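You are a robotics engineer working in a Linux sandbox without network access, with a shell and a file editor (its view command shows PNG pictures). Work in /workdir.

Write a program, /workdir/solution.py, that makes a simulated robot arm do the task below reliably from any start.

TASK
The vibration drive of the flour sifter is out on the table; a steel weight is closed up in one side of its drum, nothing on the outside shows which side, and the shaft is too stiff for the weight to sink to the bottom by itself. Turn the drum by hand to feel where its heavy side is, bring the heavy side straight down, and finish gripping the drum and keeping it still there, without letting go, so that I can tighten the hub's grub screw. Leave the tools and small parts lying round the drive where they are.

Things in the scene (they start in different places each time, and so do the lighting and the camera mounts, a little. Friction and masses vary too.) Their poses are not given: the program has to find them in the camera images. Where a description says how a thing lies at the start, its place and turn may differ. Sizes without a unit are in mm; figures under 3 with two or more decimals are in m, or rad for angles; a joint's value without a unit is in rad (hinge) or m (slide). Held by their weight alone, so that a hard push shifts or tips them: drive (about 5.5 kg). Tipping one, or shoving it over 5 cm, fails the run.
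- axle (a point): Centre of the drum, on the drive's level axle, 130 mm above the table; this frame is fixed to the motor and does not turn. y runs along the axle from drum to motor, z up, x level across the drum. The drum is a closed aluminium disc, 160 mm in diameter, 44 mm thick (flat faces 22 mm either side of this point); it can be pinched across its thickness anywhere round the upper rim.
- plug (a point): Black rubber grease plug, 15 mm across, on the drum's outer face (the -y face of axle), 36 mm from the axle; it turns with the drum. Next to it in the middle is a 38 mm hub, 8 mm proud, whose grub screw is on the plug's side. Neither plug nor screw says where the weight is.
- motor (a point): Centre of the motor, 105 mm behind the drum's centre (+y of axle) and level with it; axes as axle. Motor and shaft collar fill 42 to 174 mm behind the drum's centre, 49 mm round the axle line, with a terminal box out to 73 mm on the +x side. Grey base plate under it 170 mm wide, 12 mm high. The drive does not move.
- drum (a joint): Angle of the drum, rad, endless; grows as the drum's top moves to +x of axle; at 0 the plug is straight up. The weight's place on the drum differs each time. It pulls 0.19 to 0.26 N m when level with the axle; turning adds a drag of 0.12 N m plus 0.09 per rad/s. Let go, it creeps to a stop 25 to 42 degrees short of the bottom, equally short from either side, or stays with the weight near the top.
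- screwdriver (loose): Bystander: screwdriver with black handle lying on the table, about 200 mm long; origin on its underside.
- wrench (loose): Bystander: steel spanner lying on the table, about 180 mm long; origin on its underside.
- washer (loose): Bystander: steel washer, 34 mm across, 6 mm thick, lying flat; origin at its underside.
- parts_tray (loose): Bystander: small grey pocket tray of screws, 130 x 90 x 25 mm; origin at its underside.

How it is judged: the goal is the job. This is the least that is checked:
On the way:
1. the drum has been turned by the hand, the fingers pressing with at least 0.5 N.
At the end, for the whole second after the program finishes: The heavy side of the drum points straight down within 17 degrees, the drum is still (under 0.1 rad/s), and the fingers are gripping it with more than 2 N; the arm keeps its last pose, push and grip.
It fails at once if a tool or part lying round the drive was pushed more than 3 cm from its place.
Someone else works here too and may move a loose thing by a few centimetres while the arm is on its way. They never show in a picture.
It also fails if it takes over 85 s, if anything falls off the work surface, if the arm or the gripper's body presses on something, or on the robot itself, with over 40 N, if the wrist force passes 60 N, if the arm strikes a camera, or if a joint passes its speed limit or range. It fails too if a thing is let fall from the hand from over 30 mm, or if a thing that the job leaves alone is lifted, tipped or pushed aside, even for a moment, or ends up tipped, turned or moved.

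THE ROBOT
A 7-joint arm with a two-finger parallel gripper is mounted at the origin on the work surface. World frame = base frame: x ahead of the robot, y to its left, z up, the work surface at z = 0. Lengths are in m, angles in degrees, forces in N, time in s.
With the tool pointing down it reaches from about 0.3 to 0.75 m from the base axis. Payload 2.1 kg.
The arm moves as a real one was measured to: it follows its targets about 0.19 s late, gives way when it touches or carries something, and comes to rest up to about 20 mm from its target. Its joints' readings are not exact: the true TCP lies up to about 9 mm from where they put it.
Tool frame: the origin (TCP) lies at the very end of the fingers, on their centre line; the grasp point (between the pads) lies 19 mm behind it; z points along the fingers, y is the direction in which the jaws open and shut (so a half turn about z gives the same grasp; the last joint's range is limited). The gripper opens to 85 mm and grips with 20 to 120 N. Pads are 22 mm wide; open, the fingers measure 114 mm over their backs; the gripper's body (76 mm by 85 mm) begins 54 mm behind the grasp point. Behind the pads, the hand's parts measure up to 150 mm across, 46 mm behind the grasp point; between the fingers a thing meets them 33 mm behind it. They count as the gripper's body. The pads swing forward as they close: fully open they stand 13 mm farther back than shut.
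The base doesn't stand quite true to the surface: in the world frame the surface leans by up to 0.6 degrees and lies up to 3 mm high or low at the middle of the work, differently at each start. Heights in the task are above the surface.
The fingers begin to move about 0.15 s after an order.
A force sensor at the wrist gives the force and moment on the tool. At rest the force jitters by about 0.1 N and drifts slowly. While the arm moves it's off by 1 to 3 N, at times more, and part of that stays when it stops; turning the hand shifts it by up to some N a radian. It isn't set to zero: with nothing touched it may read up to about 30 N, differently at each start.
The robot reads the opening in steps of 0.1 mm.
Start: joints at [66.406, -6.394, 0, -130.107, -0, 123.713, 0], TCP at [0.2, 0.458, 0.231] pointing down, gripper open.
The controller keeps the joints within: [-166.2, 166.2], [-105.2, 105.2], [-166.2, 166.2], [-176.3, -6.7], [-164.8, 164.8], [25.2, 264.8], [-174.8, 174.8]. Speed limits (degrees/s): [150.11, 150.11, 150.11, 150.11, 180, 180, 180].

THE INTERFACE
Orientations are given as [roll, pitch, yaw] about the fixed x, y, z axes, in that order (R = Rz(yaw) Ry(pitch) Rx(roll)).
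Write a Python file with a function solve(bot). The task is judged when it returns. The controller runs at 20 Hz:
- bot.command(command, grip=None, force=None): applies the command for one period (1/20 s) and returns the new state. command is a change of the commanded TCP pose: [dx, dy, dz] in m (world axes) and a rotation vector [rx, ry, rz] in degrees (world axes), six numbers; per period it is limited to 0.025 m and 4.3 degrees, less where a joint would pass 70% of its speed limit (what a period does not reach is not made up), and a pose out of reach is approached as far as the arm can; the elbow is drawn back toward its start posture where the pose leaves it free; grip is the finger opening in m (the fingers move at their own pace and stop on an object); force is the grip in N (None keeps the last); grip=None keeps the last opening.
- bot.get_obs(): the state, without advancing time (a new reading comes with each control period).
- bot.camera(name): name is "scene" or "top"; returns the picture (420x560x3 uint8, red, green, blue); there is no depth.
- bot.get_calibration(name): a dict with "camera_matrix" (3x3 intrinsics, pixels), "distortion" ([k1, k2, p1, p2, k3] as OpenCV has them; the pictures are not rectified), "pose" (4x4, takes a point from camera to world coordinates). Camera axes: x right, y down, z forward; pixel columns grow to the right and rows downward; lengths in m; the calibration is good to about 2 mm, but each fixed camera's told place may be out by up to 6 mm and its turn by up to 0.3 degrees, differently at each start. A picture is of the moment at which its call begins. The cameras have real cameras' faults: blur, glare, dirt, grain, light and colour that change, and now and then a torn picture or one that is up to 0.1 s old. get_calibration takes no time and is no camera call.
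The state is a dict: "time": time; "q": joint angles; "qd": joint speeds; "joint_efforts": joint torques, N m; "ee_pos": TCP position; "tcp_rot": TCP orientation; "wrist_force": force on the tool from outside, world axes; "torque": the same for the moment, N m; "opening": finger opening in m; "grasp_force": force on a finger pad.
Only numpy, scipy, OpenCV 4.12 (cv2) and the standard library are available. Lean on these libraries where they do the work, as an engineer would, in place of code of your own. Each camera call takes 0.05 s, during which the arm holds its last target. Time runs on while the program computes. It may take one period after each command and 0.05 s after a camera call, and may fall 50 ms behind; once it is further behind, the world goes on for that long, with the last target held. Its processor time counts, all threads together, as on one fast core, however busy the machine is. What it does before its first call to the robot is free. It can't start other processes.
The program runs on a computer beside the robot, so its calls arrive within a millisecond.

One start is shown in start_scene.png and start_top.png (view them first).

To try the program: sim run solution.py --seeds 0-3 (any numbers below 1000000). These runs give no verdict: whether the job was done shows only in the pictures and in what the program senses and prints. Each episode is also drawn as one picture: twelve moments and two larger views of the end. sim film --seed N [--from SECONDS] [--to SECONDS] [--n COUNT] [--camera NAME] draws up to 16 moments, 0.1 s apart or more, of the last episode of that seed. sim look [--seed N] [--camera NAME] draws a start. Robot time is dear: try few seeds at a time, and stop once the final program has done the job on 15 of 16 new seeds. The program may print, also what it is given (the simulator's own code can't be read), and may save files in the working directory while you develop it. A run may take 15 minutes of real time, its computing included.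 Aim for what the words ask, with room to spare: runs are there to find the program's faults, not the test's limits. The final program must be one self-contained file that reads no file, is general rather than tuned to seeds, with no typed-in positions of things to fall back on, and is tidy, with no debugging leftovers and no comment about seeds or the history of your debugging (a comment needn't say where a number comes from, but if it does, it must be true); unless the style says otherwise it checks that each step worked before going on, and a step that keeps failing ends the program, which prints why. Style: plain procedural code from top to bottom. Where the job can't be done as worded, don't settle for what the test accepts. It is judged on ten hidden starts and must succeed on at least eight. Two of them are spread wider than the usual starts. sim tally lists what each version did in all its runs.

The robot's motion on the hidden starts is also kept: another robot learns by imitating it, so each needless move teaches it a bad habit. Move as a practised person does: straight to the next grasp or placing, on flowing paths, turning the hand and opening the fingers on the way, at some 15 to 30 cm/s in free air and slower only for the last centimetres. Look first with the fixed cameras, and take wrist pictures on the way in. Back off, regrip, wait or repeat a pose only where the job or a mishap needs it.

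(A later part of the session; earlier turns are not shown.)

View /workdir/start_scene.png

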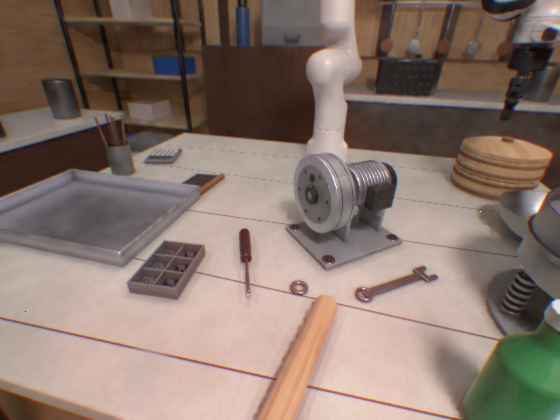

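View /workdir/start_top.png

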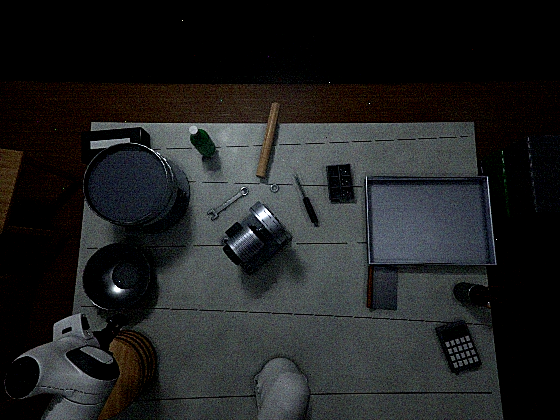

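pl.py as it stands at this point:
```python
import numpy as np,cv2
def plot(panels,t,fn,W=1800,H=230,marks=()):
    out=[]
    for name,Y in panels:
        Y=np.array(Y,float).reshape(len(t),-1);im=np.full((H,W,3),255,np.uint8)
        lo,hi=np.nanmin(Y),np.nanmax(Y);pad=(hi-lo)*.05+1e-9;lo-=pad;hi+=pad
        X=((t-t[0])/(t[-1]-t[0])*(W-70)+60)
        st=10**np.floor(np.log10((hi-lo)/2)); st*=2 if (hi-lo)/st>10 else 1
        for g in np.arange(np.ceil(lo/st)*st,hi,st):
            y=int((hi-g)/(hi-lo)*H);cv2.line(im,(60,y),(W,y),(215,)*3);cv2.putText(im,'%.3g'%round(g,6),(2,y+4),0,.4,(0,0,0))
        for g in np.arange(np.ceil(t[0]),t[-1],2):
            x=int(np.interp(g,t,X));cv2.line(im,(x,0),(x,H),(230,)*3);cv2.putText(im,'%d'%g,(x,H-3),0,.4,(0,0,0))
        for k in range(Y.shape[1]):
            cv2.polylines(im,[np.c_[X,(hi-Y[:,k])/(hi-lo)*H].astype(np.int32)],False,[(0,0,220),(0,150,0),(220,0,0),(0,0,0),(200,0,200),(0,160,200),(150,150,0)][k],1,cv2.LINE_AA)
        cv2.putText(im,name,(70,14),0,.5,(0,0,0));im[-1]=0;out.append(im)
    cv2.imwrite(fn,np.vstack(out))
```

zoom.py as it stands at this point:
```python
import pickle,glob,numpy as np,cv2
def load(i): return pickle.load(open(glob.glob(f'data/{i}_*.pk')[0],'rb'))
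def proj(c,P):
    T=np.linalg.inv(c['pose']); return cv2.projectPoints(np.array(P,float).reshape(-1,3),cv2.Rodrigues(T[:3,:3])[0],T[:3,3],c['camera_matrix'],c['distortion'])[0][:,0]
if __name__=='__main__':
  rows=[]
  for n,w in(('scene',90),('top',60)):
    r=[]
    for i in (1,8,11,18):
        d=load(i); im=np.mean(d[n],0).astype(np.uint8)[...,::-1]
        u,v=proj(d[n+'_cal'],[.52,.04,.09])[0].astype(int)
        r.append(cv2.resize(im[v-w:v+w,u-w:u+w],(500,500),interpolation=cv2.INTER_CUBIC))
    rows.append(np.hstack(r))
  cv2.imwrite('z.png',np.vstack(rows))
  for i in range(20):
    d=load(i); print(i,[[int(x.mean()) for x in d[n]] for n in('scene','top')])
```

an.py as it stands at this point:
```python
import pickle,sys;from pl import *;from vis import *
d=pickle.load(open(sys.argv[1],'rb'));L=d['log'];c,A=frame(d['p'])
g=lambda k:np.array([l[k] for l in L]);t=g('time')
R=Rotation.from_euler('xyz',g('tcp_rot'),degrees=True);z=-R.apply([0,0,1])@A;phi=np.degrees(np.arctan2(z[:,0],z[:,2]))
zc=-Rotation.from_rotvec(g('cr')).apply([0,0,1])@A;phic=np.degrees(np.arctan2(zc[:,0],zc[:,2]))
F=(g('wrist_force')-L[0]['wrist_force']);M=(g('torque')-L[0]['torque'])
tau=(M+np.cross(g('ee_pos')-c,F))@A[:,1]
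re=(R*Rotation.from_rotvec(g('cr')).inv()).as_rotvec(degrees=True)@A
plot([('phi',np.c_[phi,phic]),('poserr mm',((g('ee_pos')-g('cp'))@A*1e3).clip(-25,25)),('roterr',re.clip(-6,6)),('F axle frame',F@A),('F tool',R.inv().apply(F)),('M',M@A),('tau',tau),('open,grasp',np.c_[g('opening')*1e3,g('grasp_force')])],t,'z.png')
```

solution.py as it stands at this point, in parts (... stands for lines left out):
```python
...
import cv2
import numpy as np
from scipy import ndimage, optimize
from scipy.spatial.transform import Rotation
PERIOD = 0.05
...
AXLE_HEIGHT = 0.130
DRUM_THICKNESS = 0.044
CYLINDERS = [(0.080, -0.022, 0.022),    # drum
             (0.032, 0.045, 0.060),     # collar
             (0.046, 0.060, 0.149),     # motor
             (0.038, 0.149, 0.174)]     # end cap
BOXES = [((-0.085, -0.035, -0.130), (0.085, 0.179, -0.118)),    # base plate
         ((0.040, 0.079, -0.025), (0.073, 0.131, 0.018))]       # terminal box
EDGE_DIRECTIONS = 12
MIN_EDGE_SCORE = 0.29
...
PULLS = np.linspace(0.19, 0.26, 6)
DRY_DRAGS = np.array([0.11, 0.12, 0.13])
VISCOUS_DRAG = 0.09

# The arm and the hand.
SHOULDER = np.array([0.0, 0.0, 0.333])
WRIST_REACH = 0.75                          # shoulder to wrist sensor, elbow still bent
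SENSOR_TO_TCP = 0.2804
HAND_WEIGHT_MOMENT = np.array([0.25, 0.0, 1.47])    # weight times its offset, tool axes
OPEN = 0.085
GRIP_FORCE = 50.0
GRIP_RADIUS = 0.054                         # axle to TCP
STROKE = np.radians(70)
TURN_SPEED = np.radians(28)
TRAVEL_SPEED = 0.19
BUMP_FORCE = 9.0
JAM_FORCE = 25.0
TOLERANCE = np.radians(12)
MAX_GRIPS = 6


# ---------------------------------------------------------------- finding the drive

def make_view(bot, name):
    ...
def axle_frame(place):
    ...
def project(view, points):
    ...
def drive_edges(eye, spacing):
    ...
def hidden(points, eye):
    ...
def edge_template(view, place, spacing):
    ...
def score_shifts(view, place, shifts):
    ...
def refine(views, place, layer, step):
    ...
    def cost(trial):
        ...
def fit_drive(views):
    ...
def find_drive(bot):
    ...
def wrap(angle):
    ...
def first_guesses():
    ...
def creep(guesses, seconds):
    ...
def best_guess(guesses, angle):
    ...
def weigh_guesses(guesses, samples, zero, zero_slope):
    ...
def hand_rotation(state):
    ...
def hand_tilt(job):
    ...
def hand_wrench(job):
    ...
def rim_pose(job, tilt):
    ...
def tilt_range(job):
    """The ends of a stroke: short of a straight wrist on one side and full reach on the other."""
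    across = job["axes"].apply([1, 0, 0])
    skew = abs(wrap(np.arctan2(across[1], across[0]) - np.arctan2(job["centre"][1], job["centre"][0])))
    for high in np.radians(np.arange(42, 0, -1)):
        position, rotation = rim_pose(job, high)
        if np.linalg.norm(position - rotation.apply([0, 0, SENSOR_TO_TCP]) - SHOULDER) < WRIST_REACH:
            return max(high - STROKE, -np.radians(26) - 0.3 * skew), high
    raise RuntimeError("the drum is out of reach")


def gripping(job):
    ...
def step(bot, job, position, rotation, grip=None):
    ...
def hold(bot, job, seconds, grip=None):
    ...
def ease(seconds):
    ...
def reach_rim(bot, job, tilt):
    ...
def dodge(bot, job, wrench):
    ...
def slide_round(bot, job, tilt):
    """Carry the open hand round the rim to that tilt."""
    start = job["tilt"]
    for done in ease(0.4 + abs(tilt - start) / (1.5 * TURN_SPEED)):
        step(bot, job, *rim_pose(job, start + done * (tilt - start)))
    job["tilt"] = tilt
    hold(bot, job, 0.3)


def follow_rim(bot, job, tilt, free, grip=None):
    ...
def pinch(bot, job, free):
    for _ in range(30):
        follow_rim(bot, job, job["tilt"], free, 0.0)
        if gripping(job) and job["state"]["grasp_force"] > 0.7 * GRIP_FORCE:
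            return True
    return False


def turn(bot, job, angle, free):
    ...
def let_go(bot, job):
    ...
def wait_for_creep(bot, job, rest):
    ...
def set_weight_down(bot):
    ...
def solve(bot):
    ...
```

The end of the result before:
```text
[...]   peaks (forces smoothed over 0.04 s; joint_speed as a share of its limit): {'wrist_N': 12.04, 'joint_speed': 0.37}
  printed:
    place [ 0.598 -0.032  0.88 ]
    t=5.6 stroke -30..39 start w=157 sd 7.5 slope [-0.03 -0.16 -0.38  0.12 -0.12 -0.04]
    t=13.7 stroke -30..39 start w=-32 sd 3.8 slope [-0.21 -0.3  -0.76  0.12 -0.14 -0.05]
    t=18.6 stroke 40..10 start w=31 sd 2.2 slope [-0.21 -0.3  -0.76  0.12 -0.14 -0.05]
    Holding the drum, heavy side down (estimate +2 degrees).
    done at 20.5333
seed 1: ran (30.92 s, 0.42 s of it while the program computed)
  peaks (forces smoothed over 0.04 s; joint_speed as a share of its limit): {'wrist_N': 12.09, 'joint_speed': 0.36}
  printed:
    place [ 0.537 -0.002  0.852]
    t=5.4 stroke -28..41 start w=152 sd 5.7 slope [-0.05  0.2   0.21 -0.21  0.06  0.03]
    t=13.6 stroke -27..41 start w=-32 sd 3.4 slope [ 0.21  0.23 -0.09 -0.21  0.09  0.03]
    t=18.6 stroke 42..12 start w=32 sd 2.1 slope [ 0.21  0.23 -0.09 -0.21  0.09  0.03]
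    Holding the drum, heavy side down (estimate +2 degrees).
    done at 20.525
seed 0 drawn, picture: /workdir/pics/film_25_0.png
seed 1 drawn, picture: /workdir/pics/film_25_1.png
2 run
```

```bash
cd /workdir; cat > an4.py <<'E'
import pickle,sys;from pl import *;from solution import *;from zoom import proj
def face(d,im):
    c,A=axle_frame(d['p']);g=np.mgrid[.09:-.09:180j,-.09:.09:180j]
    P=np.c_[g[1].ravel(),np.full(180*180,-.023),g[0].ravel()]
    uv=proj(d['cal'],c+A.apply(P)).reshape(180,180,2).astype(np.float32)
    return cv2.remap(im[...,::-1].copy(),uv[...,0],uv[...,1],cv2.INTER_CUBIC)
def detail(f):
    d=pickle.load(open(f,'rb'));L=d['log'];c,A=axle_frame(d['p']);A=A.as_matrix()
    g=lambda k:np.array([l[k] for l in L]);t=g('time');R=Rotation.from_euler('xyz',g('tcp_rot'),degrees=True)
    W=g('wrench');W=W-W[np.argmax(g('grasp_force')>1)-8]
    tau=np.full((len(t),2),0.)
    for e in d['ev']:
        for s in e['samples']:
            w=s['wrench']-e['zero'][1]-e['slope']*(s['tilt']-e['zero'][0]);i=np.argmin(abs(t-s['time']))
            tau[i]=(w[3:]+np.cross(s['lever'],w[:3]))@s['axle'],-(.225*np.sin(e['w']+s['tilt']-e['samples'][0]['tilt'])+.12*np.sign(s['speed'])+.09*s['speed'])*(abs(s['speed'])>.12)
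    Mt=W[:,3:]-np.cross(R.apply([0,0,.27]),W[:,:3])
    plot([('tilt',np.degrees(g('tilt'))),('centre by reading',((g('ee_pos')+R.apply([0,0,GRIP_RADIUS])-c)@A*1e3).clip(-25,25)),('centre cmd',(g('centre')-c)@A*1e3),('F',W[:,:3]@A),('M at pads',Mt@A),('tau',tau),('open,grasp',np.c_[g('opening')*1e3,g('grasp_force')]),('speed',np.linalg.norm(np.gradient(g('ee_pos'),t,axis=0),axis=1))],t,'d.png')
if __name__=='__main__':
    detail(sys.argv[1]);rows=[]
    for f in sys.argv[1:]:
        d=pickle.load(open(f,'rb'));r=np.zeros((180,180*9,3),np.uint8)
        for i,(tag,t,im) in enumerate(d['pics'][-9:]):
            r[:,i*180:i*180+180]=face(d,im);cv2.putText(r,'%s %.1f'%(tag,t),(i*180,172),0,.5,(0,0,255))
        rows.append(r)
    cv2.imwrite('z.png',np.vstack(rows))
E
python3 an4.py runs/*
```

View /workdir/d.png

View /workdir/z.png

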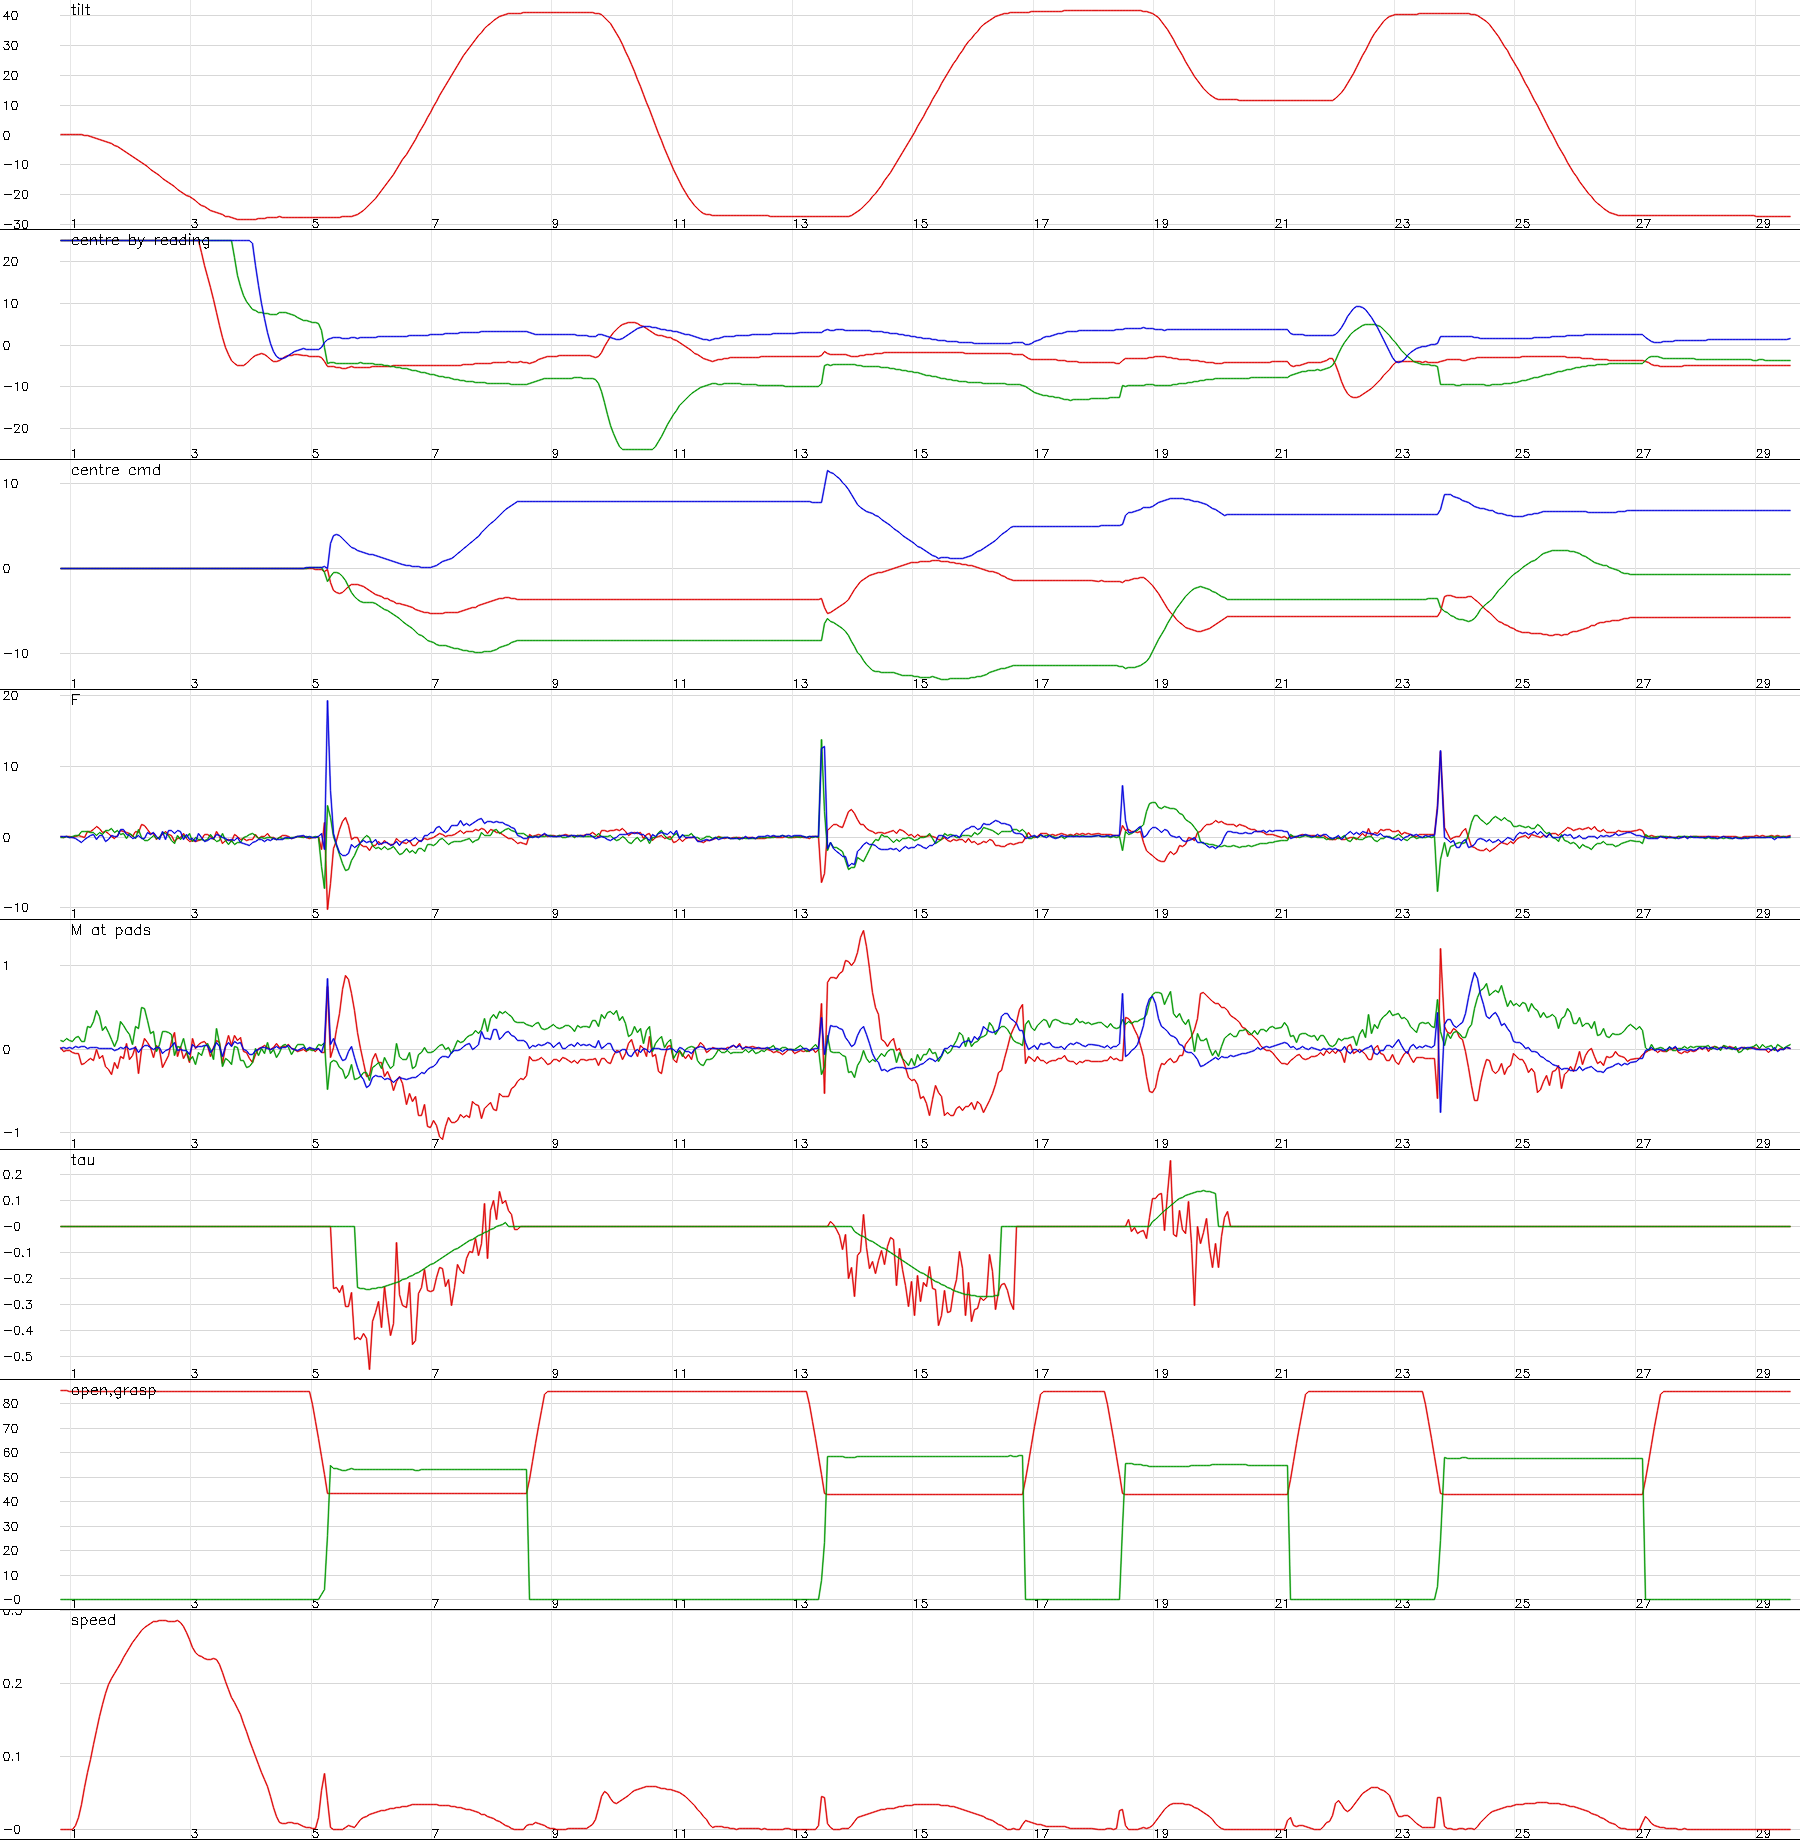

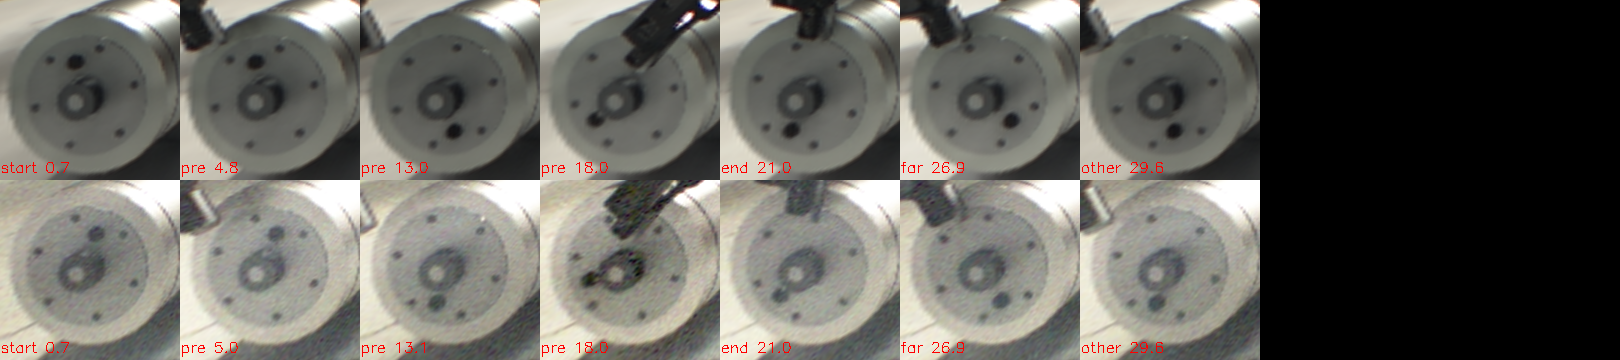

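```bash
cd /workdir; python3 - <<'E'
s=open('solution.py').read()
s=s.replace('''    """Carry the open hand round the rim to that tilt."""
    start = job["tilt"]
    for done in ease(0.4 + abs(tilt - start) / (1.5 * TURN_SPEED)):
        step(bot, job, *rim_pose(job, start + done * (tilt - start)))
    job["tilt"] = tilt
    hold(bot, job, 0.3)
''','''    """Carry the open hand round to that tilt, lifting it a little to clear the creeping drum."""
    start = job["tilt"]
    for done in ease(0.5 + abs(tilt - start) / (1.2 * TURN_SPEED)):
        position, rotation = rim_pose(job, start + done * (tilt - start))
        lift = 0.018 * abs(tilt - start) * np.sin(np.pi * done)
        step(bot, job, position - rotation.apply([0, 0, lift]), rotation)
    job["tilt"] = tilt
    hold(bot, job, 0.25)
''')
s=s.replace('''    for _ in range(30):
        follow_rim(bot, job, job["tilt"], free, 0.0)
''','''    """Close the fingers, gently for the last millimetres. False if they do not find the drum."""
    for opening in np.r_[np.linspace(0.072, 0.052, 5), np.linspace(0.050, 0.042, 5), np.zeros(15)]:
        follow_rim(bot, job, job["tilt"], free, opening)
''')
s=s.replace("STROKE = np.radians(70)","STROKE = np.radians(80)").replace("np.arange(42, 0, -1)","np.arange(48, 0, -1)").replace("JAM_FORCE = 25.0","JAM_FORCE = 30.0").replace("GRIP_FORCE = 50.0","GRIP_FORCE = 45.0")
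open('solution.py','w').write(s)
E
mkdir -p old; mv runs/* old; cat solution.py harness.py > dev.py; sim run dev.py --seeds 2-7
cat > an5.py <<'E'
import pickle,sys;from solution import *
for f in sys.argv[1:]:
    d=pickle.load(open(f,'rb'));print(f)
    for e in d['ev']:
        r=[]
        for s in e['samples']:
            if abs(s['speed'])<.12: continue
            w=s['wrench']-e['zero'][1]-e['slope']*(s['tilt']-e['zero'][0])
            r.append((w[3:]+np.cross(s['lever'],w[:3]))@s['axle']+(.225*np.sin(e['w']+s['tilt']-e['samples'][0]['tilt'])+.12*np.sign(s['speed'])+.09*s['speed']))
        print('   w=%4d'%np.degrees(e['w']),np.array([x.mean() for x in np.array_split(r,6)]).round(2),'jit %.2f'%(np.diff(r).std()/1.41))
    L=d['log'];c,A=axle_frame(d['p']);g=lambda k:np.array([l[k] for l in L]);R=Rotation.from_euler('xyz',g('tcp_rot'),degrees=True);gf=g('grasp_force');i=np.argmax(gf>30)
    cen=A.inv().apply(g('ee_pos')+R.apply([0,0,GRIP_RADIUS])-c)*1e3
    free=(g('opening')>.08)&(g('time')>g('time')[i]-1);M=A.inv().apply(g('wrench')[:,3:])[free,1];ti=g('tilt')[free]
    print('   centre before',cen[i-12].round(),'gripped',cen[i+25].round(),'brush',(gf[g('opening')>.08].max()).round(2),'My poly',np.polyfit(ti,M,2).round(2)[:2],'Fmax',np.linalg.norm(g('wrench')[:,:3]-g('wrench')[i-12,:3],axis=1).max().round(1))
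E
python3 an5.py runs/* old/*; python3 an4.py runs/*
```

View /workdir/z.png

View /workdir/d.png

```text
seed 2: ran (39.99 s, 0.44 s of it while the program computed)
  peaks (forces smoothed over 0.04 s; joint_speed as a share of its limit): {'wrist_N': 8.72, 'joint_speed': 0.33}
  printed:
    place [0.51  0.031 0.725]
    t=5.3 stroke -32..47 start w=34 sd 8.6 slope [-0.09 -0.07 -0.07 -0.17  0.17 -0.02]
    t=12.9 stroke 47..12 start w=75 sd 52.0 slope [-0.09 -0.07 -0.07 -0.17  0.17 -0.02]
    t=18.5 stroke -31..47 start w=27 sd 19.4 slope [-0.07 -0.09  0.08 -0.17  0.17 -0.02]
    t=26.2 stroke 48..7 start w=43 sd 2.4 slope [-0.07 -0.09  0.08 -0.17  0.17 -0.02]
    Holding the drum, heavy side down (estimate +2 degrees).
    done at 28.5417
seed 3: ran (25.69 s, 0.39 s of it while the program computed)
  peaks (forces smoothed over 0.04 s; joint_speed as a share of its limit): {'wrist_N': 10.53, 'joint_speed': 0.44}
  printed:
    place [ 0.582 -0.011  0.758]
    t=5.6 stroke -38..39 start w=-8 sd 17.7 slope [ 0.06 -0.07 -0.18 -0.11  0.07  0.03]
    t=12.3 stroke 38..3 start w=37 sd 4.4 slope [ 0.06 -0.07 -0.18 -0.11  0.07  0.03]
    Holding the drum, heavy side down (estimate +2 degrees).
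    done at 14.4417
seed 4: ran (26.16 s, 0.41 s of it while the program computed)
  peaks (forces smoothed over 0.04 s; joint_speed as a share of its limit): {'wrist_N': 12.35, 'joint_speed': 0.4}
  printed:
    place [ 0.565 -0.015  0.427]
    t=5.6 stroke -34..34 start w=37 sd 10.0 slope [-0.05 -0.05  0.44 -0.05  0.01 -0.09]
    t=13.0 stroke 34..-2 start w=40 sd 34.2 slope [-0.05 -0.05  0.44 -0.05  0.01 -0.09]
    Holding the drum, heavy side down (estimate +4 degrees).
    done at 15.1583
seed 5: ran (35.26 s, 0.41 s of it while the program computed)
  peaks (forces smoothed over 0.04 s; joint_speed as a share of its limit): {'wrist_N': 10.6, 'joint_speed': 0.4}
  printed:
    place [ 0.513 -0.024  0.323]
    t=5.5 stroke -32..47 start w=45 sd 19.7 slope [ 0.32  0.05 -0.1   0.17  0.12  0.4 ]
    t=14.0 stroke -31..47 start w=40 sd 3.9 slope [ 0.31  0.09 -0.19  0.19  0.1   0.4 ]
    t=21.6 stroke 46..8 start w=41 sd 26.6 slope [ 0.31  0.09 -0.19  0.19  0.1   0.4 ]
    Holding the drum, heavy side down (estimate +2 degrees).
    done at 23.8583
seed 6: ran (25.27 s, 0.47 s of it while the program computed)
  peaks (forces smoothed over 0.04 s; joint_speed as a share of its limit): {'wrist_N': 9.14, 'joint_speed': 0.37}
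  printed:
    place [ 0.522 -0.064  0.402]
    t=5.7 stroke -33..46 start w=-19 sd 11.2 slope [-0.09  0.01 -0.27 -0.28  0.08 -0.23]
    t=11.9 stroke 46..13 start w=35 sd 4.7 slope [-0.09  0.01 -0.27 -0.28  0.08 -0.23]
    Holding the drum, heavy side down (estimate +2 degrees).
    done at 14.0167
seed 7: ran (26.52 s, 0.47 s of it while the program computed)
  peaks (forces smoothed over 0.04 s; joint_speed as a share of its limit): {'wrist_N': 9.94, 'joint_speed': 0.31}
  printed:
    place [0.508 0.035 0.784]
    t=5.3 stroke -32..47 start w=-11 sd 19.6 slope [-0.07  0.21 -0.19 -0.18  0.11  0.12]
    t=12.1 stroke 47..13 start w=40 sd 21.1 slope [-0.07  0.21 -0.19 -0.18  0.11  0.12]
    t=14.0 stroke 13..8 start w=4 sd 9.5 slope [-0.07  0.21 -0.19 -0.18  0.11  0.12]
    Holding the drum, heavy side down (estimate -1 degrees).
    done at 15.075
seed 2 drawn, picture: /workdir/pics/film_31_2.png
seed 3 drawn, picture: /workdir/pics/film_31_3.png
seed 4 drawn, picture: /workdir/pics/film_31_4.png
seed 5 drawn, picture: /workdir/pics/film_31_5.png
seed 6 drawn, picture: /workdir/pics/film_31_6.png
seed 7 drawn, picture: /workdir/pics/film_31_7.png
6 run
runs/508_44.pk
   w= -10 [-0.02  0.07 -0.04  0.1   0.16  0.15] jit 0.07
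   w=  39 [ 0.18  0.06 -0.02 -0.08 -0.11 -0.16] jit 0.07
   w=   3 [ 0.07  0.08 -0.08 -0.04 -0.12 -0.11] jit 0.06
   centre before [-2.  4. -0.] gripped [-3. -6.  4.] brush 0.0 My poly [0.03 0.19] Fmax 6.8
runs/510_41.pk
   w=  33 [-0.15 -0.13 -0.01 -0.08 -0.07  0.04] jit 0.08
   w=  75 [0.3  0.17 0.12 0.09 0.14 0.02] jit 0.08
   w=  27 [ 0.03 -0.01  0.06  0.16  0.02  0.07] jit 0.08
   w=  42 [ 0.19  0.17  0.19 -0.   -0.06 -0.13] jit 0.09
   centre before [-2.  4. -1.] gripped [-4. -5.  2.] brush 0.0 My poly [0.11 0.2 ] Fmax 6.4
runs/512_18.pk
   w=  45 [-0.11 -0.03 -0.1  -0.01  0.1   0.18] jit 0.08
   w=  39 [-0.01 -0.05 -0.03 -0.04  0.04  0.04] jit 0.09
   w=  41 [ 0.29  0.13  0.01 -0.06 -0.08 -0.3 ] jit 0.08
   centre before [-4. -2. -2.] gripped [-4. -3. -0.] brush 0.0 My poly [0.1  0.01] Fmax 7.3
runs/521_23.pk
   w= -18 [-0.05  0.03  0.02  0.03  0.03  0.02] jit 0.07
   w=  35 [ 0.28  0.12 -0.04  0.15  0.09 -0.08] jit 0.08
   centre before [-4.  1. -1.] gripped [-4. -3.  3.] brush 0.0 My poly [0.04 0.18] Fmax 6.3
runs/565_24.pk
   w=  36 [-0.18 -0.06 -0.09 -0.04  0.05  0.07] jit 0.09
   w=  39 [ 0.2   0.1   0.06  0.12 -0.08 -0.07] jit 0.09
   centre before [-5.  3. -2.] gripped [-8. -9.  5.] brush 0.0 My poly [-0.03  0.02] Fmax 10.9
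runs/582_43.pk
   w=  -8 [-0.02  0.06  0.07 -0.02  0.06  0.15] jit 0.07
   w=  36 [ 0.13  0.17 -0.08 -0.04 -0.18 -0.22] jit 0.10
   centre before [-5.  3. -0.] gripped [-5. -0.  1.] brush 0.0 My poly [0.08 0.13] Fmax 11.3
old/536_48.pk
   w= 152 [-0.17 -0.06 -0.12 -0.1  -0.06  0.06] jit 0.07
   w= -32 [-0.08 -0.01 -0.09 -0.06  0.01  0.02] jit 0.07
   w=  31 [ 0.08  0.01 -0.11 -0.2  -0.16 -0.23] jit 0.10
   centre before [-2.  7. -2.] gripped [-5. -6.  2.] brush 0.0 My poly [0.03 0.19] Fmax 22.4
old/597_50.pk
   w= 156 [-0.06 -0.12 -0.02  0.01  0.01  0.  ] jit 0.08
   w= -31 [-0.11 -0.11 -0.07 -0.1   0.03 -0.06] jit 0.07
   w=  31 [ 0.12 -0.02 -0.05 -0.04 -0.16 -0.16] jit 0.05
   centre before [-3.  5. -6.] gripped [-5. -6. -3.] brush 0.0 My poly [ 0.2  -0.23] Fmax 23.0
```

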